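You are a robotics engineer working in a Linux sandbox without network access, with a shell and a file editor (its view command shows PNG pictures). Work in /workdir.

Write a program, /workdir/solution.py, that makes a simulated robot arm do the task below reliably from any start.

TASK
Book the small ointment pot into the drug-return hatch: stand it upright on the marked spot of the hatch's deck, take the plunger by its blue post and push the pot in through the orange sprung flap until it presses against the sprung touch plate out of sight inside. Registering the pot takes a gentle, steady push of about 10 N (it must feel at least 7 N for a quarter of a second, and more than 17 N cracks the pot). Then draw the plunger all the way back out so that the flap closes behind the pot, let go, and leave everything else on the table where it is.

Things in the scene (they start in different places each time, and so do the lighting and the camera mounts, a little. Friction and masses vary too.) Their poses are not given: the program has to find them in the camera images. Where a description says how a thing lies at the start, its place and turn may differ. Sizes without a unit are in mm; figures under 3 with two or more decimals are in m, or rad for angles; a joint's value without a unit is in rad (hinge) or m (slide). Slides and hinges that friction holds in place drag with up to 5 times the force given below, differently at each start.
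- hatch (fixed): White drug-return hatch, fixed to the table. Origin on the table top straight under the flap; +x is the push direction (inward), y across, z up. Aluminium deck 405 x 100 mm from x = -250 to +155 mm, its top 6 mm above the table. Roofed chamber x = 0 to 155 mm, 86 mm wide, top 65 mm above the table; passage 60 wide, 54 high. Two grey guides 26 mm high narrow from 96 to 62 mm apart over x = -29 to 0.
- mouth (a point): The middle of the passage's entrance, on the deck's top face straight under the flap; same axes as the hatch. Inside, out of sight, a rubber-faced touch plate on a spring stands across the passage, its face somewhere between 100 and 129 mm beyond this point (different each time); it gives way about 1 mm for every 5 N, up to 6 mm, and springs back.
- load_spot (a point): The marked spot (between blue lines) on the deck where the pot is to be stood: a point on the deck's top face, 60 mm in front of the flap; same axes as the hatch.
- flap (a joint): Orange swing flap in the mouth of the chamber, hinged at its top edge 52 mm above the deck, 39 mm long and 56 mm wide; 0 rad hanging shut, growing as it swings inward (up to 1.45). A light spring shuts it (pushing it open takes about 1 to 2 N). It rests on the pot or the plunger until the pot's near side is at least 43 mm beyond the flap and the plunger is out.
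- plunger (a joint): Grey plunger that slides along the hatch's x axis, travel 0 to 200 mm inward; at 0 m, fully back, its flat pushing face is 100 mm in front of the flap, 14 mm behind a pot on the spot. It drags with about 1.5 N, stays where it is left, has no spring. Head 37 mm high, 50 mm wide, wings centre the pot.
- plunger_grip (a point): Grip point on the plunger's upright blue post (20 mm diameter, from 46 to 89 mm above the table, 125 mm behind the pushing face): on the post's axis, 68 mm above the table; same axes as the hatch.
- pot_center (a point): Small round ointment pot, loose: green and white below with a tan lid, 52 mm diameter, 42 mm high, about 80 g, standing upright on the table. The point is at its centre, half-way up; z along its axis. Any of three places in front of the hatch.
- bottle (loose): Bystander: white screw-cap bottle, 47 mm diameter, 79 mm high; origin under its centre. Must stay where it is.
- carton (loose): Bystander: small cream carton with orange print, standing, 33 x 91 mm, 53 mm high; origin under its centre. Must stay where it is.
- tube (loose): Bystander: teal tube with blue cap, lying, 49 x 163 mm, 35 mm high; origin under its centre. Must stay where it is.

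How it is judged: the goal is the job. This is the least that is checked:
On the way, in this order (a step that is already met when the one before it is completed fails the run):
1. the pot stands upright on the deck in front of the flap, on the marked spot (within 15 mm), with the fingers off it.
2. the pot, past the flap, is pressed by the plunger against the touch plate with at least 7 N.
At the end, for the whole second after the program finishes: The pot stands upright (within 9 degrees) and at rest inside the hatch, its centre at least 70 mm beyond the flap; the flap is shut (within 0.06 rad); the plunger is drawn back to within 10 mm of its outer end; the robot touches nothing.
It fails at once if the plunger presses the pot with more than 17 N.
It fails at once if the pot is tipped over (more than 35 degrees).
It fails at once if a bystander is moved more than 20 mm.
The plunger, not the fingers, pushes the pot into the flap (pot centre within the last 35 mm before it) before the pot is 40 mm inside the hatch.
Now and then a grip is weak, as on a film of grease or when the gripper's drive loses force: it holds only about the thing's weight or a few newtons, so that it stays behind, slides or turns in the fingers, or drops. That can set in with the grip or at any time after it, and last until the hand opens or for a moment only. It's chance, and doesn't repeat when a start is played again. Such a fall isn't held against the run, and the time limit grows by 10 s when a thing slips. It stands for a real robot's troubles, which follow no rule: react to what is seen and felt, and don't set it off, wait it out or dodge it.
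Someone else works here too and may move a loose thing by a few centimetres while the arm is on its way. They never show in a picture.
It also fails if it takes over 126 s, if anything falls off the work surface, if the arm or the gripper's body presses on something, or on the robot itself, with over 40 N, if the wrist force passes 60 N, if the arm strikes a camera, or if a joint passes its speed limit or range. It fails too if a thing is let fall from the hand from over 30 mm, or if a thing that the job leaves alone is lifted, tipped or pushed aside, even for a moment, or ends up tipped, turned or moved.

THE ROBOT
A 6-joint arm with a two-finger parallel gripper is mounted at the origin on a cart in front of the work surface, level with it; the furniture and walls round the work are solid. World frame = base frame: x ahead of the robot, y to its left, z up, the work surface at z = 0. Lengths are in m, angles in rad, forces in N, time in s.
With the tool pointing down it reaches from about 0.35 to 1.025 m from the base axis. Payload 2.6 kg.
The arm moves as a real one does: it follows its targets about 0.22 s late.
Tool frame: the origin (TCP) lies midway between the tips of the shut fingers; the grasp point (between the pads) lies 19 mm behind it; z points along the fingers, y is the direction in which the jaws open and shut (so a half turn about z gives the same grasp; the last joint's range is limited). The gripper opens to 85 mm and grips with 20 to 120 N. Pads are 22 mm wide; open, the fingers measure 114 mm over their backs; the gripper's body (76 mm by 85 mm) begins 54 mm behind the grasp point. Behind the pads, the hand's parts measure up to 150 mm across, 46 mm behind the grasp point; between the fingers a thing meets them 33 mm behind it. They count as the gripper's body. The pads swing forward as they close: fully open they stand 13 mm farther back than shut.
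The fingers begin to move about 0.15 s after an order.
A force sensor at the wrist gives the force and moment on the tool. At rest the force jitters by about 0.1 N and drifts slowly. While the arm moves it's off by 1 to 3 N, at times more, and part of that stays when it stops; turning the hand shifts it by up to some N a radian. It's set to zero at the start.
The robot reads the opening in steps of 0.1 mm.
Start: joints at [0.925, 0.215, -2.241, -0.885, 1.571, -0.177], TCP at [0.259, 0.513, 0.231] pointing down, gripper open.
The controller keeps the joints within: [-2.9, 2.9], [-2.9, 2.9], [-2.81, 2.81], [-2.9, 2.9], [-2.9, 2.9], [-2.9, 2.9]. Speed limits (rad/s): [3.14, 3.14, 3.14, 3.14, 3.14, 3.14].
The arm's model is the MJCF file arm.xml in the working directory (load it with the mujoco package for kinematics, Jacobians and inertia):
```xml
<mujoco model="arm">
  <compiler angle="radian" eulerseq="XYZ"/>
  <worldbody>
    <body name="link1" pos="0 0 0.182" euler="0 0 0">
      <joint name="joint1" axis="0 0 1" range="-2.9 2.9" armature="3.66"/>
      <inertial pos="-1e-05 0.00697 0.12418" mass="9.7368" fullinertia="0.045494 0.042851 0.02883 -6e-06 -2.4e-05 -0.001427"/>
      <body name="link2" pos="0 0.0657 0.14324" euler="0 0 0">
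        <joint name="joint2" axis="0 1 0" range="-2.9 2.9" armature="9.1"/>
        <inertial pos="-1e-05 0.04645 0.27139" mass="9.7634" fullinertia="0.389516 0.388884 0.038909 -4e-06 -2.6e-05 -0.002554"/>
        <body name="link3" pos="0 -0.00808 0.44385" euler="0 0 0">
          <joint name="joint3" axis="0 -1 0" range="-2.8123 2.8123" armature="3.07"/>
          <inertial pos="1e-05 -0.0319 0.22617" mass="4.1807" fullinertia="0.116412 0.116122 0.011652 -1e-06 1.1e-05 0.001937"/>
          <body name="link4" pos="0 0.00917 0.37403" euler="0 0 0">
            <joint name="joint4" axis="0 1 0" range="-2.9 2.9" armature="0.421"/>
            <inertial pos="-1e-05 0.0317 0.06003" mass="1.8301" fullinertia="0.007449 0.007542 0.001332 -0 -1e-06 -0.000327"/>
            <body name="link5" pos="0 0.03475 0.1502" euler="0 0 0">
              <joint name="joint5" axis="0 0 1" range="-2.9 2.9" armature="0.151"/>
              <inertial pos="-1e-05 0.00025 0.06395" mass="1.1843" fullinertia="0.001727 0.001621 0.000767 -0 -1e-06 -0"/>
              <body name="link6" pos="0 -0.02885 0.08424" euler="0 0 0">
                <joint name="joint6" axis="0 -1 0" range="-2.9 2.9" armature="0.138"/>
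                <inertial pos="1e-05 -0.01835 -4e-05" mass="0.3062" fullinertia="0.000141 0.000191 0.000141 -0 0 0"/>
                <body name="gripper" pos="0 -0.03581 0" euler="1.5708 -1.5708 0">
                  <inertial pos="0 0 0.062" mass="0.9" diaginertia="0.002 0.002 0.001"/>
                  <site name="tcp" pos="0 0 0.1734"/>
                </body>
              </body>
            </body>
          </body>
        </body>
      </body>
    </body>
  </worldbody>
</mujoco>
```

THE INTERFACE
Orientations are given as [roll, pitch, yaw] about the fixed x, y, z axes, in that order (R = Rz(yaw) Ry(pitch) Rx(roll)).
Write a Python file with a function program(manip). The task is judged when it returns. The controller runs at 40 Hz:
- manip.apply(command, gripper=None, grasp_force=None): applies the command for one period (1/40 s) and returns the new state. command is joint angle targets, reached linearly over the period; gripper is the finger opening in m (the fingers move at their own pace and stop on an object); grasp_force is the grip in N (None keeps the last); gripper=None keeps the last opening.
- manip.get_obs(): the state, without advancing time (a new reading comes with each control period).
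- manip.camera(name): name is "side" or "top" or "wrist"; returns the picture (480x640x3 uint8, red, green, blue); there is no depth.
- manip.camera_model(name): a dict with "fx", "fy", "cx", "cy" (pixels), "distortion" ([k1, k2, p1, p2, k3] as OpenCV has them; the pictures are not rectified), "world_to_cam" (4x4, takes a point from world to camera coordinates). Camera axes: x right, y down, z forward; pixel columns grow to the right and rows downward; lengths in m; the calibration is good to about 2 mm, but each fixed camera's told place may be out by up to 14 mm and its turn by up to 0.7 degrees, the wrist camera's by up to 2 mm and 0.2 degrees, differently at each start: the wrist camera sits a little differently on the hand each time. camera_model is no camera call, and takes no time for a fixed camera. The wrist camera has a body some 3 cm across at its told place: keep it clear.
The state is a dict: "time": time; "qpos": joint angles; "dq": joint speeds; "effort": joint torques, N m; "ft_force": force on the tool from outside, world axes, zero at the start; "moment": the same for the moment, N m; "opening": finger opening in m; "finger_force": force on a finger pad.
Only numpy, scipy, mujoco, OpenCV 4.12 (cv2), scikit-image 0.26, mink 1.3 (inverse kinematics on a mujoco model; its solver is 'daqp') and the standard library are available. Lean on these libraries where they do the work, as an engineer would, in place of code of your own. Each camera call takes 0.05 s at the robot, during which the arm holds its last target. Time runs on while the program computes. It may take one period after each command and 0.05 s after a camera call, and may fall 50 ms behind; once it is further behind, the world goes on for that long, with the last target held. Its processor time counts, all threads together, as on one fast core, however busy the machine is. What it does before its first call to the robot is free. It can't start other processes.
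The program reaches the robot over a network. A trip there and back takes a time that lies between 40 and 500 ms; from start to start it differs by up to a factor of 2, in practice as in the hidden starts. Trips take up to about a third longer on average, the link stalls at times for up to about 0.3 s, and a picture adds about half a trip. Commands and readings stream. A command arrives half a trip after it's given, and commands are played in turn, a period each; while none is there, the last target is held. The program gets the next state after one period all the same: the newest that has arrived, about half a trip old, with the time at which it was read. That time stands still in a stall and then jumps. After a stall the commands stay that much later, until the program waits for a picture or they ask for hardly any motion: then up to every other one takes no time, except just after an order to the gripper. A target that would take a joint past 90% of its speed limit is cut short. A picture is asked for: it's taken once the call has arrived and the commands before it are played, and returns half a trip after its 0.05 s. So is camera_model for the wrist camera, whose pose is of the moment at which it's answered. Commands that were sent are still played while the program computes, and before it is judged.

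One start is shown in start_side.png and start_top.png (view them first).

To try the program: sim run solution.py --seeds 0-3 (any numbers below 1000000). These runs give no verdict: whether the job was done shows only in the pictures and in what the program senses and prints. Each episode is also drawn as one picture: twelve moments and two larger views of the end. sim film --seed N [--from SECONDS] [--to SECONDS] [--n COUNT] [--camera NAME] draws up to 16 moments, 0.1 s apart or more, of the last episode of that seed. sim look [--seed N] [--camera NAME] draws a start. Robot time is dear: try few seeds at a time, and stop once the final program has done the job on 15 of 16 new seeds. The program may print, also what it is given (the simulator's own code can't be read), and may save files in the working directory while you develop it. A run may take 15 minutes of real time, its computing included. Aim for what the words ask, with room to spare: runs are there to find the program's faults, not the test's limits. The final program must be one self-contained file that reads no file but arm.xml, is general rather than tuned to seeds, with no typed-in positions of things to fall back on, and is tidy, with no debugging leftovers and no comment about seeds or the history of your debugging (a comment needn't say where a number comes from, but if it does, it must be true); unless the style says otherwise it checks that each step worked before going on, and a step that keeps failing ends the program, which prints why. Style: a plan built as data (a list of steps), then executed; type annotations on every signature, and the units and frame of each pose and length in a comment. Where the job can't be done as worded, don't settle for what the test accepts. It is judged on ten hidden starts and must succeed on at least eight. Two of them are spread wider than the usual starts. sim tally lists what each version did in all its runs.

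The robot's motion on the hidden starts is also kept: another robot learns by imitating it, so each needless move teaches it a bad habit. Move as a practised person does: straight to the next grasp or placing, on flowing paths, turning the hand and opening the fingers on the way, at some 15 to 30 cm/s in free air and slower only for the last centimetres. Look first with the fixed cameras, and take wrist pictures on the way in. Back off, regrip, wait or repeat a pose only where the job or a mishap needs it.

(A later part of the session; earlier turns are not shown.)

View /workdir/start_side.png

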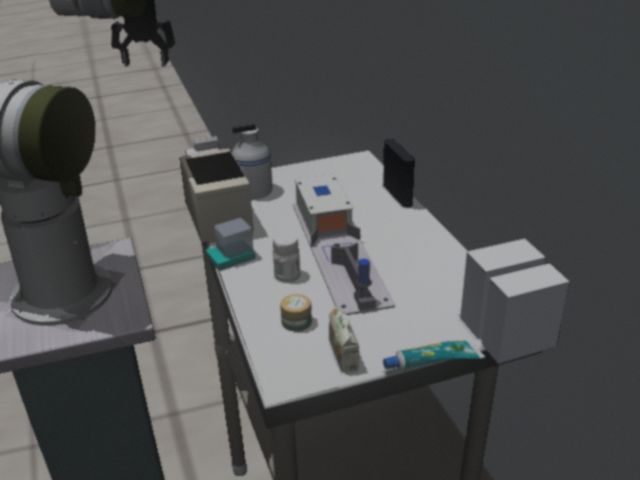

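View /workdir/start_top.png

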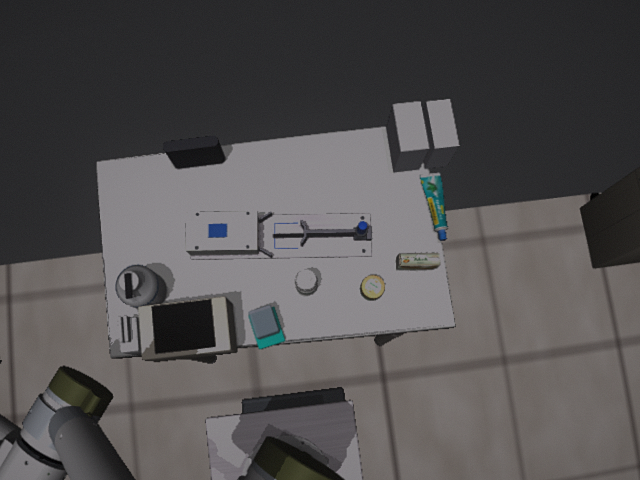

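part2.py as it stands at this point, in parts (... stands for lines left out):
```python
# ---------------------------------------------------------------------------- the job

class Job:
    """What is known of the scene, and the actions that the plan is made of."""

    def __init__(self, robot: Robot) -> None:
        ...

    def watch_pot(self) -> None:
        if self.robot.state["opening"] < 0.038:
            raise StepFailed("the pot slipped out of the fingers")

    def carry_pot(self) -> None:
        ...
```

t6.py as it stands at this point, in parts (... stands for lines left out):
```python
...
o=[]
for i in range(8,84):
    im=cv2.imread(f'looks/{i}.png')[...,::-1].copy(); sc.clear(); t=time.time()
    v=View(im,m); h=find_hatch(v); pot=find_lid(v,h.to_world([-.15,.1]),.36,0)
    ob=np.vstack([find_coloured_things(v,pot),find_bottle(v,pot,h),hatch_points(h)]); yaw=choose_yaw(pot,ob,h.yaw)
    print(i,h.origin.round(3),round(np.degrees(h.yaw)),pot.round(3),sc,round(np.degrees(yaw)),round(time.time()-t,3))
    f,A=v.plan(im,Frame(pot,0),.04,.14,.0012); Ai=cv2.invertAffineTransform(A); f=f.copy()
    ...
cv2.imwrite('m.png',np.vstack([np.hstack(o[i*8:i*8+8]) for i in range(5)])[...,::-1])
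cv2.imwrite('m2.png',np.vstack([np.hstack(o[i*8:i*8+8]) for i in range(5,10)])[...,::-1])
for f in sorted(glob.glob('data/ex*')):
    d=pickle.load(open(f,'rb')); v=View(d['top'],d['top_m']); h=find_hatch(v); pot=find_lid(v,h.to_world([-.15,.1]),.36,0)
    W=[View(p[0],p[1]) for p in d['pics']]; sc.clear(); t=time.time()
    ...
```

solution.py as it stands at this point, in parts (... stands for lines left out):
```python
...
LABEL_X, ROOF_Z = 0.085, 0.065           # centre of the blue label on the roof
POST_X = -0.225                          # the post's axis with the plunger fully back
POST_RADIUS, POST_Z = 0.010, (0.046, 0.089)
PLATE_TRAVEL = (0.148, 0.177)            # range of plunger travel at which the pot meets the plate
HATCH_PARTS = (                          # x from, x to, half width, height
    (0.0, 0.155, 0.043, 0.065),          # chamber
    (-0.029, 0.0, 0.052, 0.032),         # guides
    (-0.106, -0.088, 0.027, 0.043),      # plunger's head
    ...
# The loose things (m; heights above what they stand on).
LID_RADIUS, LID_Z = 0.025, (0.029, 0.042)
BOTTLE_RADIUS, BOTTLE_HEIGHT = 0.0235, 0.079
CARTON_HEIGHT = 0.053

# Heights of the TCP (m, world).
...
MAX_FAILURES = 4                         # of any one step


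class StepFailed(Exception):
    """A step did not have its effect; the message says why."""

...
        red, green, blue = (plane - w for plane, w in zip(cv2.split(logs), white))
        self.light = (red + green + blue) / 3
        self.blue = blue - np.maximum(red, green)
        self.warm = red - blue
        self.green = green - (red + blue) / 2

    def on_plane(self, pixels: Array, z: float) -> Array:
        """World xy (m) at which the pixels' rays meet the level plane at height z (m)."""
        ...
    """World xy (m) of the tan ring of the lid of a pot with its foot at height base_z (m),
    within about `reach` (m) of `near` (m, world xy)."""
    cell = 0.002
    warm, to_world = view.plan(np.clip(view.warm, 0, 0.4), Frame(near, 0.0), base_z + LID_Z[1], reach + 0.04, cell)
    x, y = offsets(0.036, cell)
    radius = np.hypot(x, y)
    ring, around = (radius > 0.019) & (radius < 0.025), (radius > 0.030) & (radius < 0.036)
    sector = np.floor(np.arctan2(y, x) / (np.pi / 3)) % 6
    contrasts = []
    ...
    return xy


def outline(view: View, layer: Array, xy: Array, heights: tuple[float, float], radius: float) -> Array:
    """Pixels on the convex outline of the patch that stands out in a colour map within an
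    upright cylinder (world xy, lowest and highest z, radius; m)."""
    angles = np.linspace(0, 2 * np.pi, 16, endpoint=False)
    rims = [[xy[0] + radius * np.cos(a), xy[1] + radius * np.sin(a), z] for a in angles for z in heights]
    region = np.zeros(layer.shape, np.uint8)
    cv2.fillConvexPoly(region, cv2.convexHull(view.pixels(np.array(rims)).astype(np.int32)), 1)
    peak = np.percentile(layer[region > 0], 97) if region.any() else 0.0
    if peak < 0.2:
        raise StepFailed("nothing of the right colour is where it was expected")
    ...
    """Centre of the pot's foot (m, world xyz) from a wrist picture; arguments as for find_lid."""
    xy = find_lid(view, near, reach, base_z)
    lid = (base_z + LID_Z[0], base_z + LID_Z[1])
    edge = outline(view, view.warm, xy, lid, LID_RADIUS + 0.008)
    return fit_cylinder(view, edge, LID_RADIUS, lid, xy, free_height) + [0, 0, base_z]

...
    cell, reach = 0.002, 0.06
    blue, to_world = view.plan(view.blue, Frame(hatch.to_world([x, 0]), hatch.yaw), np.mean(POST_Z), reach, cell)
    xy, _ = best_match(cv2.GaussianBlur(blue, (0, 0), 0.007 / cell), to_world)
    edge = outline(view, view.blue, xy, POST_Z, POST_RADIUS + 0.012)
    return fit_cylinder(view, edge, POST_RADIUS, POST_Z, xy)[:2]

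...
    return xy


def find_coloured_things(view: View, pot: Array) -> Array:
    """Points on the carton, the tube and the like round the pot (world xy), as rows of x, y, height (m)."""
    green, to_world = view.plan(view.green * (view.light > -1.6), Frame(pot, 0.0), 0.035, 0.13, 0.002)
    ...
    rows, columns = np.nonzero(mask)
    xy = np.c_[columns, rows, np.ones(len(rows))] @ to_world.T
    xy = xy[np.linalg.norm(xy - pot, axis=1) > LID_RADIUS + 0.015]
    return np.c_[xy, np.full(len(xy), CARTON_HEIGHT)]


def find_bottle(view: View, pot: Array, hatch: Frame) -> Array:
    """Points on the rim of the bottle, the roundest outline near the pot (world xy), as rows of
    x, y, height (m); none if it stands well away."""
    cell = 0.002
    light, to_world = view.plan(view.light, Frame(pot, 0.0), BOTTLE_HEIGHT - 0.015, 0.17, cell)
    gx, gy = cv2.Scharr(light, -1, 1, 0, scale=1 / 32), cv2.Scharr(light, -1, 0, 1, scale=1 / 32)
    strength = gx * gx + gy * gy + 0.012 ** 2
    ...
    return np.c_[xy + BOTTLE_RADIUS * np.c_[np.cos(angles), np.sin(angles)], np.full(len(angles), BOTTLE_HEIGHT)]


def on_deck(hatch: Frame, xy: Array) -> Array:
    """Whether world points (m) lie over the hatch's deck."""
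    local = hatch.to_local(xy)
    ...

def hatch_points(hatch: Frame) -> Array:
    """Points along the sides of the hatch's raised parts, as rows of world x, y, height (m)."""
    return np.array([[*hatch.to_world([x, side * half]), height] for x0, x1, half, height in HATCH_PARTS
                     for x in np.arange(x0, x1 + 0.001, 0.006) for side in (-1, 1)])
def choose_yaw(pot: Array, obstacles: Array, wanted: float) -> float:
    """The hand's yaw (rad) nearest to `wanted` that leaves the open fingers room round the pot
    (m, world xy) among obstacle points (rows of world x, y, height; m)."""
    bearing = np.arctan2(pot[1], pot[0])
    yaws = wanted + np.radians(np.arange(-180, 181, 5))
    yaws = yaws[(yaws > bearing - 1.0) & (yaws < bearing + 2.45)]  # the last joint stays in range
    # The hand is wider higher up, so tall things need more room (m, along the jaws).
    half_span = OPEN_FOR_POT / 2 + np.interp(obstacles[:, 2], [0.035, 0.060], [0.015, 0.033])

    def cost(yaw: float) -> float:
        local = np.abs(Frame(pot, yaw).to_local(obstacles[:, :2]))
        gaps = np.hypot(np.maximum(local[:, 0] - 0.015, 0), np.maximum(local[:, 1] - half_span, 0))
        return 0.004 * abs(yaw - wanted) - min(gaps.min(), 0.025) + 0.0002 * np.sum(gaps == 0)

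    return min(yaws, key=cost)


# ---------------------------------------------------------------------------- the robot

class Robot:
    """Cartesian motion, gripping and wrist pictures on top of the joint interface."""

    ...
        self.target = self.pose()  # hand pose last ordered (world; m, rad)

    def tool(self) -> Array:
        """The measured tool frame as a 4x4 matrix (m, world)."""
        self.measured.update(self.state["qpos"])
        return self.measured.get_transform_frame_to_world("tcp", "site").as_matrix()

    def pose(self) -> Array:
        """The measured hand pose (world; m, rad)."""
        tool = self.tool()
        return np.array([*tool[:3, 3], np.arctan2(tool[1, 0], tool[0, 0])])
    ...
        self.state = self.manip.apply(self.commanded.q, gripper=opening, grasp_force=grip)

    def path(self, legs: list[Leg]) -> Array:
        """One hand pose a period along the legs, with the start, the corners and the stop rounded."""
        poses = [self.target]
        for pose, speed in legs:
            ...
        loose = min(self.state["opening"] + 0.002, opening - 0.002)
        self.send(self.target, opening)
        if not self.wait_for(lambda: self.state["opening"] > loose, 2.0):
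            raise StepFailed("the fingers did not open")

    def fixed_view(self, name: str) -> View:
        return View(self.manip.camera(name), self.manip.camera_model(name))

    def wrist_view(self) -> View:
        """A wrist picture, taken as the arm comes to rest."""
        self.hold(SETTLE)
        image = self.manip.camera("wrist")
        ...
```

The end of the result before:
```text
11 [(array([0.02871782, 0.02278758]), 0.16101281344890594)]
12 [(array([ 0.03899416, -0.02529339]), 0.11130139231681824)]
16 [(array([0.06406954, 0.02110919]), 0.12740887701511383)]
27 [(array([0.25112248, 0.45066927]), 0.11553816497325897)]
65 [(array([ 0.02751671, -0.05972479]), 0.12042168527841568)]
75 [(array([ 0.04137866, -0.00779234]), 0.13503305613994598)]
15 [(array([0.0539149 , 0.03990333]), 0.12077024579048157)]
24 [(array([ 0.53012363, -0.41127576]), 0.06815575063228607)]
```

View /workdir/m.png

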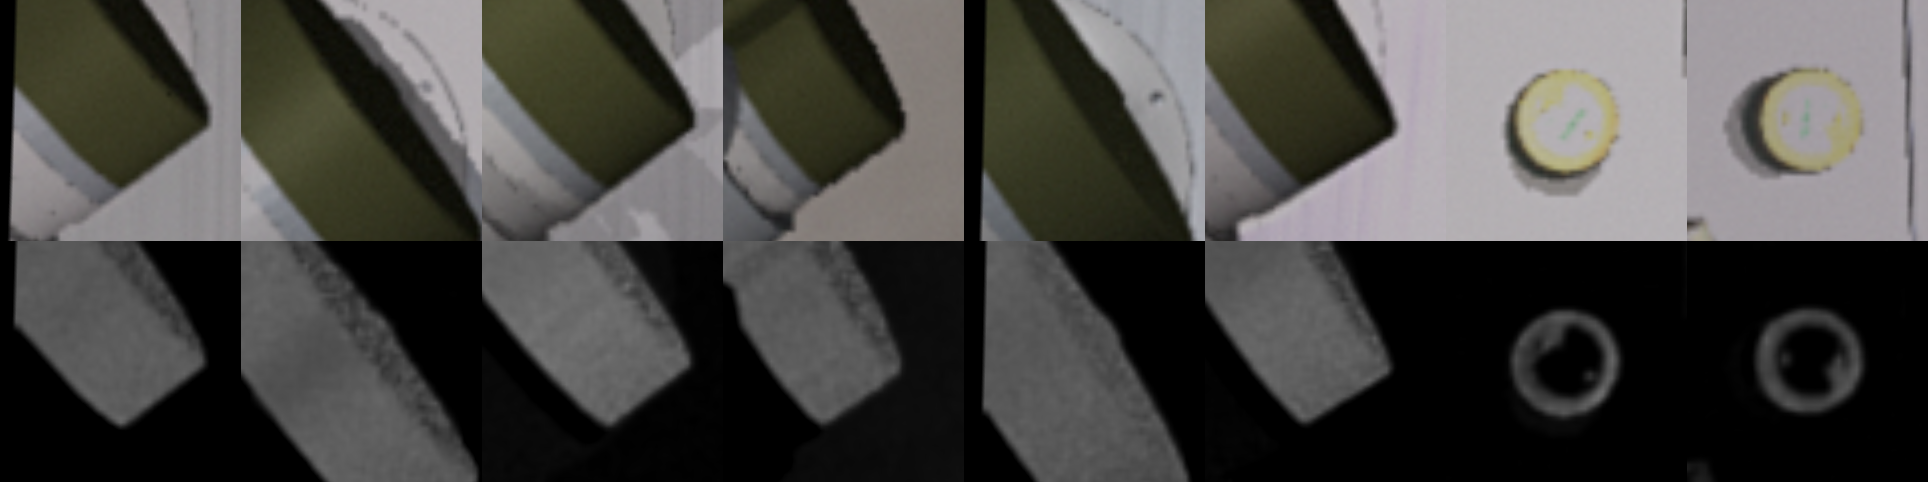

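```bash
cd /workdir; python - <<'E'
s=open('part1.py').read()
def rep(a,b):
    global s
    assert s.count(a)==1,(a,s.count(a)); s=s.replace(a,b)
def between(a,b,new):
    global s
    i=s.index(a); j=s.index(b,i); s=s[:i]+new+s[j:]
between("PLATE_TRAVEL","HATCH_PARTS",'''PLATE_TRAVEL = (0.148, 0.177)            # range of plunger travel at which the pot meets the plate
FLAP_HALF, FLAP_Z = 0.028, (0.019, 0.058)
''')
between("CARTON_HEIGHT","class StepFailed",'''LOW_HEIGHT, TALL_HEIGHT = 0.055, 0.140   # allowed for coloured things, and for black-topped equipment
SPOT_TOLERANCE = 0.009

# Heights of the TCP (m, world).
POT_GRASP_Z = 0.008                      # above what the pot stands on
POST_GRASP_Z = 0.054
HOVER_Z = 0.115                          # fingers and a held pot pass over the hatch and the bystanders
POST_LOOK_Z = 0.135                      # over the post, the wrist camera sees the spot too
STEP_BACK = 0.06                         # higher again after a look that failed

# The hand. The post is held with one pad behind it and one ahead, so pushing needs no friction, and is
# only pinched, so that it slides on the pads sideways before the arm can load the plunger's guide.
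OPEN_FOR_POT, OPEN_OFF_POT, OPEN_FOR_POST, PINCH = 0.070, 0.062, 0.034, 0.0193   # m
GRIP = 20.0                              # N
JAWS_ALONG = -np.pi / 2                  # rad, from the hatch's heading
CAMERA_XY = (0.070, -0.020)              # m from the TCP, seen from above with the hand at yaw 0

# Motion.
DT = 1 / 40                              # s, control period
FAST, NEAR, PUSH, SLOW, CREEP = 0.27, 0.17, 0.12, 0.06, 0.011   # m/s
TURN_RATE = 1.5                          # rad/s
BLEND = 16                               # periods over which starts, stops and corners are rounded
ARM_LAG, SETTLE = 0.22, 0.35             # s: the arm's delay, and the time it takes to come to rest
MIN_REACH = 0.37                         # m from the base axis, kept while travelling

# Forces.
PRESS_AIM, PRESS_ENOUGH = 10.8, 9.2      # N on the plate, that is, over and above the plunger's drag
PRESS_TIME = 0.3                         # s, as seen; the link's delay makes the real press longer
STIFFNESS = 2400.0                       # N per m of target: upper bound for arm and plate in series
GIVE_RATE, GIVE_LIMIT = 6e-5, 0.003      # m/s per N, and m: the hand yields to side loads from the post
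BUMP = 9.0                               # N that mean a touch

MAX_FAILURES = 4                         # of any one step


''')
rep("self.warm = red - blue","self.warm = np.minimum(red, green) - blue")
rep("self.green = green - (red + blue) / 2","self.green = green - (red + blue) / 2\n        self.teal = np.minimum(green, blue) - red")
rep("np.clip(view.warm, 0, 0.4)","np.clip(view.warm, 0, 0.35)")
between("    ring, around = (radius","def outline",'''    ring, around, label = (radius > 0.019) & (radius < 0.025), (radius > 0.030) & (radius < 0.036), radius < 0.009
    sector = np.floor(np.arctan2(y, x) / (np.pi / 3)) % 6
    contrasts = []
    for k in range(6):
        inner, outer = ring & (sector == k), around & (sector == k)
        kernel = inner / inner.sum() - outer / outer.sum() - 0.4 * label / label.sum()
        contrasts.append(cv2.filter2D(warm, -1, kernel, borderType=cv2.BORDER_CONSTANT))
    xy, score = best_match(np.sort(contrasts, axis=0)[1:4].mean(axis=0), to_world)  # one sector may be hidden
    if score < 0.10:
        raise StepFailed("no upright pot is in sight")
    return xy


''')
rep("def outline(view: View, layer: Array, xy: Array, heights: tuple[float, float], radius: float) -> Array:",
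    "def outline(view: View, layer: Array, full: float, xy: Array, heights: tuple[float, float], radius: float) -> Array:")
rep('''    upright cylinder (world xy, lowest and highest z, radius; m)."""
    angles''','''    upright cylinder (world xy, lowest and highest z, radius; m). Values over `full` count as `full`."""
    angles''')
between("    peak = np.percentile","    largest =",'''    peak = np.clip(np.percentile(layer[region > 0], 97) if region.any() else 0.0, 0.2, full)
    mask = cv2.morphologyEx(region * (layer > 0.5 * peak), cv2.MORPH_OPEN, np.ones((3, 3), np.uint8))
    contours, _ = cv2.findContours(mask, cv2.RETR_EXTERNAL, cv2.CHAIN_APPROX_NONE)
    if not contours:
        raise StepFailed("nothing of the right colour is where it was expected")
''')
rep("view.warm, xy, lid","view.warm, 0.4, xy, lid"); rep("view.blue, xy, POST_Z","view.blue, 0.7, xy, POST_Z")
between("def find_coloured_things","def find_bottle",'''def mask_points(mask: Array, to_world: Array, height: float) -> Array:
    """The cells of a plan's mask as rows of world x, y and the given height (m)."""
    rows, columns = np.nonzero(mask)
    return np.c_[np.c_[columns, rows, np.ones(len(rows))] @ to_world.T, np.full(len(rows), height)]


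def find_coloured_things(view: View, pot: Array, reach: float) -> Array:
    """Points on the carton, the tube and the like within `reach` (m) of the pot (m, world xy),
    as rows of world x, y, height (m)."""
    coloured = ((view.green > 0.05) | (view.teal > 0.15)) & (view.light > -1.6)
    share, to_world = view.plan(coloured.astype(np.float32), Frame(pot, 0.0), 0.035, reach, 0.002)
    points = mask_points(ndimage.binary_opening(share > 0.5, np.ones((3, 3))), to_world, LOW_HEIGHT)
    return points[np.linalg.norm(points[:, :2] - pot, axis=1) > 0.043]


def find_equipment(view: View, pot: Array, reach: float) -> Array:
    """Points round the tall, black-topped equipment within `reach` (m) of the pot (m, world xy),
    as rows of world x, y, height (m)."""
    light, to_world = view.plan(view.light, Frame(pot, 0.0), 0.1, reach, 0.005)
    tops = ndimage.binary_opening(light < -1.7, np.ones((9, 9)))
    return mask_points(ndimage.binary_dilation(tops, np.ones((15, 15))), to_world, TALL_HEIGHT)


''')
rep("def find_bottle(view: View, pot: Array, hatch: Frame)","def find_bottle(view: View, pot: Array, reach: float, hatch: Frame)")
rep('''"""Points on the rim of whatever near the pot (world xy) looks like the bottle's round white
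    cap, as rows of x, y, height (m)."""''','''"""Points on the rim of whatever looks like the bottle's round white cap within `reach` (m) of
    the pot (m, world xy), as rows of world x, y, height (m)."""''')
rep("BOTTLE_HEIGHT - 0.015, 0.17, cell","BOTTLE_HEIGHT - 0.015, reach, cell")
rep("def on_deck",'''def flap_is_shut(view: View, hatch: Frame) -> bool:
    """Whether the flap's orange face fills the mouth, seen from the side camera."""
    def face(margin: float) -> Array:
        half, low, high = FLAP_HALF + margin, FLAP_Z[0] - margin, FLAP_Z[1] + margin
        corners = [[*hatch.to_world([0, y]), z] for y, z in ((-half, low), (half, low), (half, high), (-half, high))]
        return view.pixels(np.array(corners)).astype(np.int32)

    region = cv2.fillConvexPoly(np.zeros(view.teal.shape, np.uint8), face(0.03), 1)
    return np.sum(view.teal[region > 0] < -0.7) > 0.35 * cv2.contourArea(face(0.0))


def on_deck''')
between("    half_span = OPEN","    return min(yaws",'''    half_span = OPEN_FOR_POT / 2 + np.interp(obstacles[:, 2], [0.035, 0.060], [0.015, 0.033])
    tall = obstacles[:, 2] >= TALL_HEIGHT

    def cost(yaw: float) -> float:
        local = Frame(pot, yaw).to_local(obstacles[:, :2])
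        gaps = np.hypot(np.maximum(np.abs(local[:, 0]) - 0.015, 0), np.maximum(np.abs(local[:, 1]) - half_span, 0))
        gaps[tall] = np.clip(np.linalg.norm(local[tall] - CAMERA_XY, axis=1) - 0.02, 0, gaps[tall])
        return 0.004 * abs(yaw - wanted) - min(gaps.min(), 0.022) + 0.0002 * np.sum(gaps == 0)

''')
rep("    bearing = np.arctan2(pot[1], pot[0])\n","    obstacles = obstacles[np.argsort(np.linalg.norm(obstacles[:, :2] - pot, axis=1))[:1500]]\n    bearing = np.arctan2(pot[1], pot[0])\n")
s=s[:s.index("class Robot:")]
open('part1.py.new','w').write(s)
E
cat > part2.py <<'E'
class Robot:
    """Cartesian motion, gripping and pictures on top of the joint interface."""

    def __init__(self, manip: Any) -> None:
        model = mujoco.MjModel.from_xml_path("arm.xml")
        self.commanded, self.measured = mink.Configuration(model), mink.Configuration(model)
        self.task = mink.FrameTask("tcp", "site", position_cost=1.0, orientation_cost=1.0)
        self.manip = manip
        self.wrist_model = manip.camera_model("wrist")
        self.state = manip.get_obs()
        self.tool_to_cam = self.wrist_model["world_to_cam"] @ self.tool()
        self.commanded.update(self.state["qpos"])
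        self.target = self.pose()      # hand pose last ordered (world; m, rad)
        self.trips: list[float] = []   # s, round trips of the link, timed on the camera calls

    def tool(self) -> Array:
        """The measured tool frame as a 4x4 matrix (m, world)."""
        self.measured.update(self.state["qpos"])
        return self.measured.get_transform_frame_to_world("tcp", "site").as_matrix()

    def pose(self) -> Array:
        """The measured hand pose (world; m, rad)."""
        tool = self.tool()
        return np.array([*tool[:3, 3], np.arctan2(tool[1, 0], tool[0, 0])])

    def delay(self) -> float:
        """Time (s) from giving an order to reading its effect."""
        return 1.15 * float(np.median(self.trips)) + ARM_LAG

    def send(self, pose: Array, opening: float | None = None) -> None:
        """Order a hand pose (world; m, rad) for one period, and an opening (m) if one is given."""
        rotation = mink.SO3.from_matrix(Rotation.from_euler("xyz", [np.pi, 0, pose[3]]).as_matrix())
        self.task.set_target(mink.SE3.from_rotation_and_translation(rotation, pose[:3]))
        for _ in range(2):
            velocity = mink.solve_ik(self.commanded, [self.task], DT, "daqp", damping=1e-9)
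            self.commanded.integrate_inplace(velocity, DT)
        self.target = np.array(pose)
        self.state = self.manip.apply(self.commanded.q, gripper=opening, grasp_force=None if opening is None else GRIP)

    def path(self, legs: list[Leg]) -> Array:
        """One hand pose a period along the legs, with the start, the corners and the stop rounded."""
        knots = np.array([self.target, *(pose for pose, _ in legs)])
        changes = np.diff(knots, axis=0)
        durations = np.maximum(np.linalg.norm(changes[:, :3], axis=1) / [speed for _, speed in legs],
                               np.abs(changes[:, 3]) / TURN_RATE)
        times = np.append(0.0, np.cumsum(durations + 1e-6))
        ticks = np.arange(2 - BLEND // 2, times[-1] / DT + BLEND // 2) * DT
        poses = np.stack([np.interp(ticks, times, column) for column in knots.T], axis=1)
        window = np.hanning(BLEND + 1)
        return ndimage.convolve1d(poses, window / window.sum(), axis=0, mode="nearest")

    def glide(self, legs: list[Leg], opening: float | None = None, until: Callable[[], bool] = lambda: False) -> bool:
        """Flow through the legs, setting the opening (m) on the way. True if `until` cut it short."""
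        for pose in self.path(legs):
            self.send(pose, opening)
            opening = None
            if until():
                return True
        return False

    def hold(self, duration: float, until: Callable[[], bool] = lambda: False) -> bool:
        """Keep the target for a time (s). True if `until` cut it short."""
        for _ in range(round(duration / DT)):
            if until():
                return True
            self.send(self.target)
        return False

    def relax(self) -> None:
        """Move the target to where the hand is, so that the arm stops leaning on anything."""
        self.send(np.append(self.pose()[:3], self.target[3]))

    def close_on(self, width: float, opening: float, squeeze: float) -> None:
        """Close towards `opening` (m) on a thing of a known width (m), until a pad feels `squeeze` (N)."""
        def holding() -> bool:
            return abs(self.state["opening"] - width) < 0.004 and self.state["finger_force"] > squeeze

        self.send(self.target, opening)
        self.hold(1.6, until=lambda: holding() or self.state["opening"] < width - 0.008)
        if not holding():
            raise StepFailed(f"no grip: the fingers are {self.state['opening'] * 1000:.0f} mm apart "
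                             f"and feel {self.state['finger_force']:.1f} N")

    def release(self, opening: float) -> None:
        """Open to `opening` (m) and wait until the fingers are leaving what they held."""
        loose = min(self.state["opening"] + 0.002, opening - 0.002)
        self.send(self.target, opening)
        if not self.hold(2.0, until=lambda: self.state["opening"] > loose):
            raise StepFailed("the fingers did not open")

    def picture(self, name: str) -> Array:
        asked = self.state["time"]
        image = self.manip.camera(name)
        self.state = self.manip.get_obs()
        self.trips.append((self.state["time"] - asked - 0.05) / 1.5)
        return image

    def fixed_view(self, name: str) -> View:
        return View(self.picture(name), self.manip.camera_model(name))

    def wrist_view(self) -> View:
        """A wrist picture, taken as the arm comes to rest."""
        self.hold(SETTLE)
        image = self.picture("wrist")
        return View(image, {**self.wrist_model, "world_to_cam": self.tool_to_cam @ np.linalg.inv(self.tool())})


class LoadGauge:
    """Tells the plate's push from the plunger's drag and the sensor's offset: those two are what
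    the wrist read over the last few millimetres of free sliding."""

    def __init__(self, free_to: float) -> None:
        self.free_to = free_to                        # m of travel; the plate cannot be nearer
        self.sliding: list[tuple[float, float]] = []  # travel (m) and push (N), while advancing
        self.recent: list[float] = []                 # N
        self.drag, self.load = 0.0, 0.0               # N

    def update(self, travel: float, push: float) -> float:
        """Take in a reading of travel (m) and push (N); return the load on the plate (N)."""
        if not self.sliding or travel > self.sliding[-1][0] + 5e-5:
            self.sliding.append((travel, push))
        self.recent = [*self.recent[-2:], push]
        clear = max(travel - 0.002, min(travel, self.free_to))
        free = [force for place, force in self.sliding if place <= clear][-20:]
        if free and self.load < 2.5:
            self.drag = float(np.median(free))
        self.load = float(np.mean(self.recent)) - self.drag if travel > self.free_to else 0.0
        return self.load


# ---------------------------------------------------------------------------- the job

class Job:
    """What is known of the scene, and the actions that the plan is made of."""

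    hatch: Frame       # from the top picture, then refined by wrist pictures
    pot: Array         # m, world xyz: centre of the pot's foot
    obstacles: Array   # m, world: rows of x, y, height round the pot
    grasp_yaw: float   # rad, world
    view: View         # the latest wrist picture

    def __init__(self, robot: Robot) -> None:
        self.robot = robot
        self.pot_sighted = False               # by the wrist camera
        self.held: Array | None = None         # m, hatch axes: the held pot's foot from the TCP, if seen
        self.travel = 0.0                      # m: how far in the plunger is
        self.home_sighted = False              # the post was located with the plunger fully back
        self.registered = False
        self.step_back = 0.0                   # m: extra height for the next look
        self.free_force = np.zeros(3)          # N, world: the wrist's reading with nothing touched
        self.give = np.zeros(2)                # m, hatch y and z: how far the hand has yielded to the post

    # -- senses

    def force(self) -> Array:
        """The outside force on the hand (N), along the hatch's axes."""
        force = self.robot.state["ft_force"] - self.free_force
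        return np.append(force[:2] @ rot2(self.hatch.yaw), force[2])

    def bumped(self) -> bool:
        return self.force()[2] > BUMP

    def look(self) -> None:
        self.view = self.robot.wrist_view()
        self.free_force = self.robot.state["ft_force"]

    def sight(self, locate: Callable[[], Array]) -> Array:
        """Run a detector; if it fails, the next look is from higher up."""
        try:
            found = locate()
        except StepFailed:
            self.step_back += STEP_BACK
            raise
        self.step_back = 0.0
        return found

    def rise(self, z: float) -> list[Leg]:
        """A leg straight up to height z (m), if the hand is lower."""
        pose = self.robot.target
        return [(np.array([pose[0], pose[1], z, pose[3]]), NEAR)] if pose[2] < z else []

    # -- the pot

    def survey(self) -> None:
        view = self.robot.fixed_view("top")
        self.hatch = find_hatch(view)
        pot = find_lid(view, self.hatch.to_world([POST_X / 2, 0.1]), 0.38, 0.0)
        self.pot = np.append(pot, 0.0)
        self.obstacles = np.vstack([find_coloured_things(view, pot, 0.25), find_equipment(view, pot, 0.25),
                                    find_bottle(view, pot, 0.25, self.hatch), hatch_points(self.hatch)])
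        self.grasp_yaw = choose_yaw(pot, self.obstacles, self.hatch.yaw)

    def reach_for_pot(self) -> None:
        """Go to hover over the pot, keeping the height until it is near."""
        legs = self.rise(HOVER_Z - 0.01)
        start = legs[0][0] if legs else self.robot.target
        hover = np.array([*self.pot[:2], HOVER_Z + self.step_back, self.grasp_yaw])
        poses = np.linspace(start, hover, 31)[1:]
        to_go = np.linalg.norm(poses[:, :2] - hover[:2], axis=1)
        poses[:, 2] = np.maximum(poses[:, 2], hover[2] + (start[2] - hover[2]) * np.sqrt(np.minimum(to_go / 0.16, 1)))
        radii = np.linalg.norm(poses[:, :2], axis=1, keepdims=True)
        poses[:, :2] *= np.maximum(min(MIN_REACH, radii[-1, 0]) / radii, 1)
        self.robot.glide(legs + [(pose, FAST) for pose in poses], OPEN_FOR_POT)

    def sight_pot(self) -> None:
        self.look()
        reach = 0.10 + self.step_back

        def locate() -> Array:
            lid = find_lid(self.view, self.pot[:2], reach, 0.0)
            return locate_pot(self.view, lid, 0.01, DECK_Z if on_deck(self.hatch, lid) else 0.0)

        seen = self.sight(locate)
        if not self.pot_sighted:
            # The pot's shift from the top picture is that camera's error, which shifts everything,
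            # or someone's doing, which shifts only the pot: allow for both.
            self.obstacles = np.vstack([self.obstacles, self.obstacles + [*(seen - self.pot)[:2], 0]])
        self.pot, self.pot_sighted = seen, True
        obstacles = np.vstack([self.obstacles, find_coloured_things(self.view, seen[:2], 0.11)])
        self.grasp_yaw = choose_yaw(seen[:2], obstacles, self.grasp_yaw)

    def grasp_pot(self) -> None:
        at, z = Frame(self.pot[:2], self.grasp_yaw), self.pot[2] + POT_GRASP_Z
        legs = [(at.pose(0, 0, 0.092), NEAR), (at.pose(0, 0, z + 0.015), NEAR), (at.pose(0, 0, z), SLOW)]
        if self.robot.glide(legs, until=self.bumped):
            self.robot.relax()
            raise StepFailed("a finger landed on something")
        self.robot.close_on(2 * LID_RADIUS, 0.0, GRIP / 2)

    def pot_lost(self) -> bool:
        """Whether the fingers have closed on nothing; while they have not, notes where the pot is."""
        if self.robot.state["opening"] < 1.5 * LID_RADIUS:
            return True
        self.pot[:2] = self.robot.pose()[:2]
        return False

    def carry_pot(self) -> None:
        """Go to hover a little short of the spot, where the pot hides least of the blue lines."""
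        hover = self.hatch.pose(SPOT_X - 0.008, 0, HOVER_Z + self.step_back)
        if not self.robot.glide(self.rise(HOVER_Z) + [(hover, FAST)], until=self.pot_lost):
            self.look()
        if self.pot_lost():
            self.grasp_yaw = self.robot.target[3]
            raise StepFailed("the pot slipped out of the fingers")

    def sight_spot(self) -> None:
        """Locate the spot, and see how the pot sits in the hand."""
        spot, tcp = self.sight(lambda: locate_spot(self.view, self.hatch)), self.robot.pose()
        try:
            foot = locate_pot(self.view, tcp[:2], 0.02, tcp[2] - POT_GRASP_Z, free_height=True)
        except StepFailed:
            self.hatch, self.held = self.hatch.pinned(SPOT_X, spot), None
            return
        self.held = np.append((foot - tcp[:3])[:2] @ rot2(self.hatch.yaw), foot[2] - tcp[2])
        # The jaws centre the pot, so its seeming offset along them is the camera's own.
        error = np.clip(self.held[1], -0.003, 0.003)
        self.robot.tool_to_cam[:3, 3] -= self.robot.tool_to_cam[:3, 1] * error
        self.hatch = self.hatch.pinned(SPOT_X, spot - rot2(self.hatch.yaw) @ [0, error])

    def set_pot_down(self) -> None:
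        lowest = DECK_Z + POT_GRASP_Z + 0.001
        if self.held is None:  # it has shifted too far to be measured: feel for the deck
            x, z, run_in, speed = SPOT_X, lowest, 0.035, CREEP
        else:
            x, z, run_in, speed = SPOT_X - self.held[0], max(lowest, DECK_Z - self.held[2] + 0.001), 0.015, SLOW
        legs = [(self.hatch.pose(x, 0, z + 0.07), NEAR), (self.hatch.pose(x, 0, z + run_in), NEAR),
                (self.hatch.pose(x, 0, z), speed)]

        def stop() -> bool:
            return self.bumped() or self.pot_lost()

        if self.robot.glide(legs, until=stop) or self.robot.hold(0.15, until=stop):
            self.robot.relax()
        self.robot.release(OPEN_OFF_POT)

    def check_pot_placed(self) -> None:
        if self.home_sighted:
            return
        self.grasp_yaw = self.hatch.yaw
        spot = self.hatch.to_world([SPOT_X, 0])
        self.pot = np.append(spot, DECK_Z)
        self.pot = locate_pot(self.view, spot, 0.05, DECK_Z)
        miss = np.linalg.norm(self.pot[:2] - spot)
        if miss > SPOT_TOLERANCE:
            raise StepFailed(f"the pot stands {miss * 1000:.0f} mm from the spot")

    # -- the plunger

    def post_pose(self, travel: float, z: float, y: float = 0.0) -> Array:
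        """Hand pose at the post for a plunger travel; all in m, hatch frame."""
        return self.hatch.pose(POST_X + travel, y, z, JAWS_ALONG)

    def hand_travel(self) -> float:
        """The travel (m) at which the post would lie midway between the pads."""
        return self.hatch.to_local(self.robot.pose()[:2])[0] - POST_X

    def reach_for_post(self) -> None:
        clear = 0.075 if self.robot.target[2] < 0.05 else HOVER_Z  # m: off the pot, or off the post
        self.robot.glide(self.rise(clear) + [(self.post_pose(self.travel, POST_LOOK_Z + self.step_back), FAST)])
        self.look()

    def sight_post(self) -> None:
        post = self.sight(lambda: locate_post(self.view, self.hatch, POST_X + self.travel))
        if self.home_sighted:
            self.travel = self.hatch.to_local(post)[0] - POST_X
        self.hatch, self.home_sighted = self.hatch.pinned(POST_X + self.travel, post), True

    def grip_post(self) -> None:
        legs = [(self.post_pose(self.travel, 0.105), NEAR), (self.post_pose(self.travel, POST_GRASP_Z + 0.01), NEAR),
                (self.post_pose(self.travel, POST_GRASP_Z), SLOW)]
        self.give = np.zeros(2)
        if self.robot.glide(legs, OPEN_FOR_POST, until=self.bumped):
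            self.robot.relax()
            raise StepFailed("a finger landed on the post")
        try:
            self.robot.close_on(2 * POST_RADIUS, PINCH, 1.5)
        except StepFailed:
            self.let_go()
            raise

    def slide(self, travel: float) -> None:
        """Order a travel (m) for one period, yielding to side loads, and check the grip."""
        side = self.force()[1:]
        self.give = np.clip(self.give + GIVE_RATE * DT * (side - np.clip(side, -2, 2)), -GIVE_LIMIT, GIVE_LIMIT)
        self.robot.send(self.post_pose(travel, POST_GRASP_Z + self.give[1], self.give[0]))
        self.travel = self.hand_travel()
        slack = self.robot.state["opening"] - 2 * POST_RADIUS
        if slack > 0.003:
            self.robot.relax()
            self.robot.hold(self.robot.delay() + SETTLE)
            self.travel = self.hand_travel()
            self.let_go()
            raise StepFailed("the post forced the fingers apart")

    def stroke(self, *travels: float) -> list[float]:
        """One travel (m) a period, from the present target through the given ones."""
        poses = self.robot.path([(self.post_pose(travel, POST_GRASP_Z), PUSH) for travel in travels])
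        return list(self.hatch.to_local(poses[:, :2])[:, 0] - POST_X)

    def press(self) -> None:
        """Push briskly to just short of where the plate can be, then feel the way in.

        Readings come late, so each order is reckoned from the order whose effect is being read, plus
        only as much as would bring the load to the aim if the plate were met right there."""
        if self.registered:
            return
        free_to = PLATE_TRAVEL[0] - 0.003
        run_up = [free_to - 0.03] if self.travel > free_to - 0.02 else []  # the gauge needs free sliding first
        orders = self.stroke(*run_up, free_to - 0.002)
        brisk, gauge = len(orders), LoadGauge(free_to)
        epoch, pressed_at = -np.inf, None  # s, robot's clock: reading at tick 0, and first reading with enough load
        for tick in range(round(20 / DT)):
            now = self.robot.state["time"]
            epoch = max(epoch, now - tick * DT)
            if run_up and tick < brisk and self.travel < gauge.furthest():
                gauge = LoadGauge(free_to)
            load = gauge.update(self.travel, -self.force()[0])
            pressed_at = (pressed_at or now) if load > PRESS_ENOUGH and tick > brisk else None
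            if pressed_at and now - pressed_at >= PRESS_TIME:
                self.registered = True
                print(f"Pot registered: {load:.1f} N on the plate at {self.travel * 1000:.0f} mm of travel.")
                return
            if self.travel > PLATE_TRAVEL[1] + 0.009:
                break
            if tick >= brisk:
                felt = orders[int(np.clip((now - epoch - self.robot.delay()) / DT, 0, tick - 1))]
                wanted = max(felt, free_to - 0.003) + (PRESS_AIM - load) / STIFFNESS
                orders.append(orders[-1] + np.clip(wanted - orders[-1], -2 * CREEP * DT, CREEP * DT))
            self.slide(orders[tick])
        self.let_go()
        raise StepFailed("the touch plate was not felt")

    def withdraw(self) -> None:
        """Draw the plunger to its outer stop. The arm trails its target under the drag, so the
        target creeps on until the hand is read to be there."""
        orders = self.stroke(-0.002)
        orders.extend(np.arange(-0.002, -0.025, -CREEP * DT))
        for order in orders:
            self.slide(order)
            if self.travel < 0.003:
                break
        self.robot.hold(self.robot.delay(), until=lambda: self.hand_travel() < 0.001)
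        self.travel = self.hand_travel()

    def let_go(self) -> None:
        self.robot.relax()
        self.robot.release(max(OPEN_FOR_POST, min(self.robot.state["opening"] + 0.006, 0.085)))

    def check_plunger_back(self) -> None:
        self.robot.glide(self.rise(HOVER_Z))
        self.look()
        self.sight_post()
        if self.travel > 0.005:
            raise StepFailed(f"the plunger is still {self.travel * 1000:.0f} mm in")

    def check_flap_shut(self) -> None:
        if not flap_is_shut(self.robot.fixed_view("side"), self.hatch):
            raise StepFailed("the flap is not seen to be shut")


# ---------------------------------------------------------------------------- the plan

@dataclass(frozen=True)
class Step:
    name: str
    action: Callable[[Job], None]
    resume_at: str  # name of the step to go on from if this one fails


PLAN = [
    Step("survey", Job.survey, "survey"),
    Step("reach for pot", Job.reach_for_pot, "reach for pot"),
    Step("sight pot", Job.sight_pot, "reach for pot"),
    Step("grasp pot", Job.grasp_pot, "reach for pot"),
    Step("carry pot", Job.carry_pot, "reach for pot"),
    Step("sight spot", Job.sight_spot, "carry pot"),
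    Step("set pot down", Job.set_pot_down, "set pot down"),
    Step("reach for post", Job.reach_for_post, "reach for post"),
    Step("check pot placed", Job.check_pot_placed, "reach for pot"),
    Step("sight post", Job.sight_post, "reach for post"),
    Step("grip post", Job.grip_post, "reach for post"),
    Step("press", Job.press, "reach for post"),
    Step("withdraw", Job.withdraw, "reach for post"),
    Step("let go", Job.let_go, "let go"),
    Step("check plunger back", Job.check_plunger_back, "reach for post"),
    Step("check flap shut", Job.check_flap_shut, "check flap shut"),
]


def execute(plan: list[Step], job: Job) -> None:
    """Run the steps in turn; after a failure go back as the plan says, unless it keeps failing."""
    names = [step.name for step in plan]
    failures = dict.fromkeys(names, 0)
    index = 0
    while index < len(plan):
        step = plan[index]
        try:
            step.action(job)
            index += 1
        except StepFailed as reason:
            failures[step.name] += 1
            if failures[step.name] >= MAX_FAILURES:
                print(f"Giving up: '{step.name}' failed {MAX_FAILURES} times, last because {reason}.")
                return
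            print(f"'{step.name}' failed at {job.robot.state['time']:.1f} s: {reason}. Resuming at '{step.resume_at}'.")
            index = names.index(step.resume_at)
    print("Done: the pot is booked in, the plunger is back and the flap is shut.")


def program(manip: Any) -> None:
    execute(PLAN, Job(Robot(manip)))
E
cat part1.py.new part2.py > solution.py
python - <<'E'
s=open('/workdir/solution.py').read()
def rep(a,b):
    global s
    assert s.count(a)==1,(a,s.count(a)); s=s.replace(a,b)
rep('''        run_up = [free_to - 0.03] if self.travel > free_to - 0.02 else []  # the gauge needs free sliding first
        orders = self.stroke(*run_up, free_to - 0.002)
''','''        if self.travel > free_to - 0.02:  # after a fresh grip far in: the gauge needs free sliding first
            for order in self.stroke(free_to - 0.035):
                self.slide(order)
            self.robot.hold(self.robot.delay())
            self.travel = self.hand_travel()
        orders = self.stroke(free_to - 0.002)
''')
rep('''            if run_up and tick < brisk and self.travel < gauge.furthest():
                gauge = LoadGauge(free_to)
''','')
rep('''    def stroke(self, *travels: float) -> list[float]:
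        """One travel (m) a period, from the present target through the given ones."""
        poses = self.robot.path([(self.post_pose(travel, POST_GRASP_Z), PUSH) for travel in travels])''','''    def stroke(self, travel: float) -> list[float]:
        """One travel (m) a period, from the present target to the given one."""
        poses = self.robot.path([(self.post_pose(travel, POST_GRASP_Z), PUSH)])''')
open('/workdir/solution.py','w').write(s)
E
cat >> rec.py <<'E'
def _wrap(st):
    def a(job):
        t=job.robot.state['time']
        st.action(job)
        x={'sight pot':lambda:(job.pot,round(job.grasp_yaw,2)),'sight spot':lambda:job.held,'check pot placed':lambda:job.hatch.to_local(job.pot[:2]),'withdraw':lambda:job.travel,'check plunger back':lambda:job.travel,'grip post':lambda:(job.hand_travel(),job.robot.delay()),'survey':lambda:(job.pot,round(job.grasp_yaw,2),job.hatch)}.get(st.name)
        if x: print('  %.1f'%t,st.name,x())
    return Step(st.name,a,st.resume_at)
PLAN=[_wrap(s) for s in PLAN]
E
sed -i 's/find_coloured_things(v,pot),find_bottle(v,pot,h)/find_coloured_things(v,pot,.25),find_equipment(v,pot,.25),find_bottle(v,pot,.25,h)/; s/\[-.15,.1\]),.36/[-.11,.1]),.38/; s/!=.053/!=.055/' t6.py
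python t6.py | awk '{printf "%s | ", $0; if (NR%3==0) print ""}' | sed -E 's/\[ ?[0-9.]+ +-?[0-9.]+ *\]//g'
```

View /workdir/m2.png

```text
8  102  [(0.29, 0.03)] 92 0.143 | 9  92  [(0.31, 0.05)] 92 0.101 | 10  92  [(0.29, 0.04)] 92 0.099 | 
11  82  [(0.32, 0.05)] 37 0.1 | 12  85  [(0.31, 0.04)] 85 0.103 | 13  89  [(0.29, 0.04)] 89 0.099 | 
14  98  [(0.3, 0.02)] 108 0.095 | 15  81  [(0.24, 0.05)] 81 0.095 | 16  87  [(0.32, 0.04)] 87 0.097 | 
17  92  [(0.28, 0.04)] 52 0.095 | 18  81  [(0.3, 0.04)] 81 0.095 | 19  84  [(0.27, 0.04)] 59 0.096 | 
20  98  [(0.31, 0.03)] 98 0.1 | 21  85  [(0.27, 0.04)] 85 0.1 | 22  92  [(0.32, 0.06)] 92 0.1 | 
23  88  [(0.31, 0.03)] 88 0.094 | 24  89  [(0.24, 0.04)] 89 0.095 | 25  94  [(0.25, 0.03)] 94 0.095 | 
26  93  [(0.29, 0.03)] 93 0.097 | 27  90  [(0.3, 0.02)] 90 0.095 | 28  88  [(0.3, 0.05)] 88 0.095 | 
29  86  [(0.31, 0.02)] 86 0.096 | 30  92  [(0.3, 0.04)] 92 0.1 | 31  95  [(0.3, 0.03)] 110 0.096 | 
32  92  [(0.3, 0.02)] 102 0.096 | 33  82  [(0.3, 0.04)] 82 0.095 | 34  96  [(0.28, 0.04)] 31 0.099 | 
35  101  [(0.25, 0.04)] 101 0.096 | 36  88  [(0.29, 0.02)] 83 0.095 | 37  95  [(0.31, 0.04)] 65 0.098 | 
38  89  [(0.31, 0.01)] 89 0.099 | 39  84  [(0.32, 0.05)] 84 0.094 | 40  77  [(0.29, 0.04)] 77 0.098 | 
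41  97  [(0.29, 0.04)] 12 0.096 | 42  91  [(0.28, 0.04)] 91 0.096 | 43  101  [(0.3, 0.04)] 96 0.093 | 
44  98  [(0.31, 0.04)] 98 0.095 | 45  98  [(0.31, 0.04)] 98 0.094 | 46  94  [(0.3, 0.04)] 94 0.095 | 
47  81  [(0.32, 0.05)] 81 0.096 | 48  98  [(0.31, 0.03)] 53 0.096 | 49  92  [(0.29, 0.04)] 92 0.095 | 
50  99  [(0.31, 0.04)] 94 0.096 | 51  91  [(0.31, 0.03)] 106 0.095 | 52  86  [(0.31, 0.03)] 86 0.096 | 
53  90  [(0.31, 0.04)] 90 0.097 | 54  96  [(0.28, 0.02)] 126 0.094 | 55  94  [(0.31, 0.04)] 94 0.093 | 
56  100  [(0.32, 0.04)] 105 0.095 | 57  85  [(0.32, 0.05)] 85 0.101 | 58  92  [(0.26, 0.01)] 92 0.097 | 
59  96  [(0.32, 0.04)] 36 0.097 | 60  94  [(0.31, 0.05)] 94 0.099 | 61  95  [(0.32, 0.04)] 95 0.098 | 
62  85  [(0.32, 0.04)] 85 0.094 | 63  92  [(0.28, 0.03)] 92 0.095 | 64  83  [(0.32, 0.03)] 83 0.095 | 
65  90  [(0.31, 0.03)] 90 0.097 | 66  92  [(0.31, 0.04)] 92 0.095 | 67  80  [(0.29, 0.04)] 95 0.096 | 
68  92  [(0.27, 0.04)] 97 0.096 | 69  95  [(0.26, 0.01)] 95 0.096 | 70  105  [(0.24, 0.04)] 105 0.094 | 
71  91  [(0.2, 0.04)] 91 0.097 | 72  90  [(0.28, 0.04)] 90 0.099 | 73  103  [(0.29, 0.04)] 103 0.095 | 
74  92  [(0.31, 0.02)] 102 0.095 | 75  99  [(0.31, 0.04)] 99 0.095 | 76  95  [(0.31, 0.04)] 40 0.096 | 
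77  89  [(0.31, 0.04)] 89 0.095 | 78  97  [(0.25, 0.02)] 87 0.099 | 79  82  [(0.25, 0.02)] 82 0.1 | 
80  96  [(0.31, 0.04)] 96 0.097 | 81  91  [(0.27, 0.04)] 21 0.095 | 82  104  [(0.3, 0.05)] 99 0.098 | 
83  89  [(0.29, 0.04)] 89 0.099 |  [ 0.48602898 -0.0141366   0.        ] [ 4.86095238e-01 -1.40024814e-02  4.72874452e-04] [-0.0649  0.0084] [-0.0642  0.0084] [-0.22915326  0.00716716] [(0.27, 0.0), (0.27, 0.0), (0.72, 0.25), (0.75, 0.26), (0.54, 0.09)] 0.0950465202331543 |  [ 0.48418056 -0.33521658  0.        ] [ 0.48416158 -0.33488319  0.0008453 ] [-0.0824 -0.0077] [-0.0824 -0.0077] [-0.24349109 -0.00814544] [(0.27, 0.06), (0.27, 0.06), (0.67, 0.25), (0.71, 0.24), (0.57, 0.12)] 0.07832169532775879 | 
 [ 0.35097494 -0.29003042  0.        ] [ 0.35090699 -0.29027209 -0.00072647] [-0.0705  0.0126] [-0.0705  0.0119] [-0.23047818  0.01246159] [(0.29, 0.02), (0.29, 0.02), (0.69, 0.23), (0.71, 0.25), (0.58, 0.12)] 0.08170127868652344 |
```

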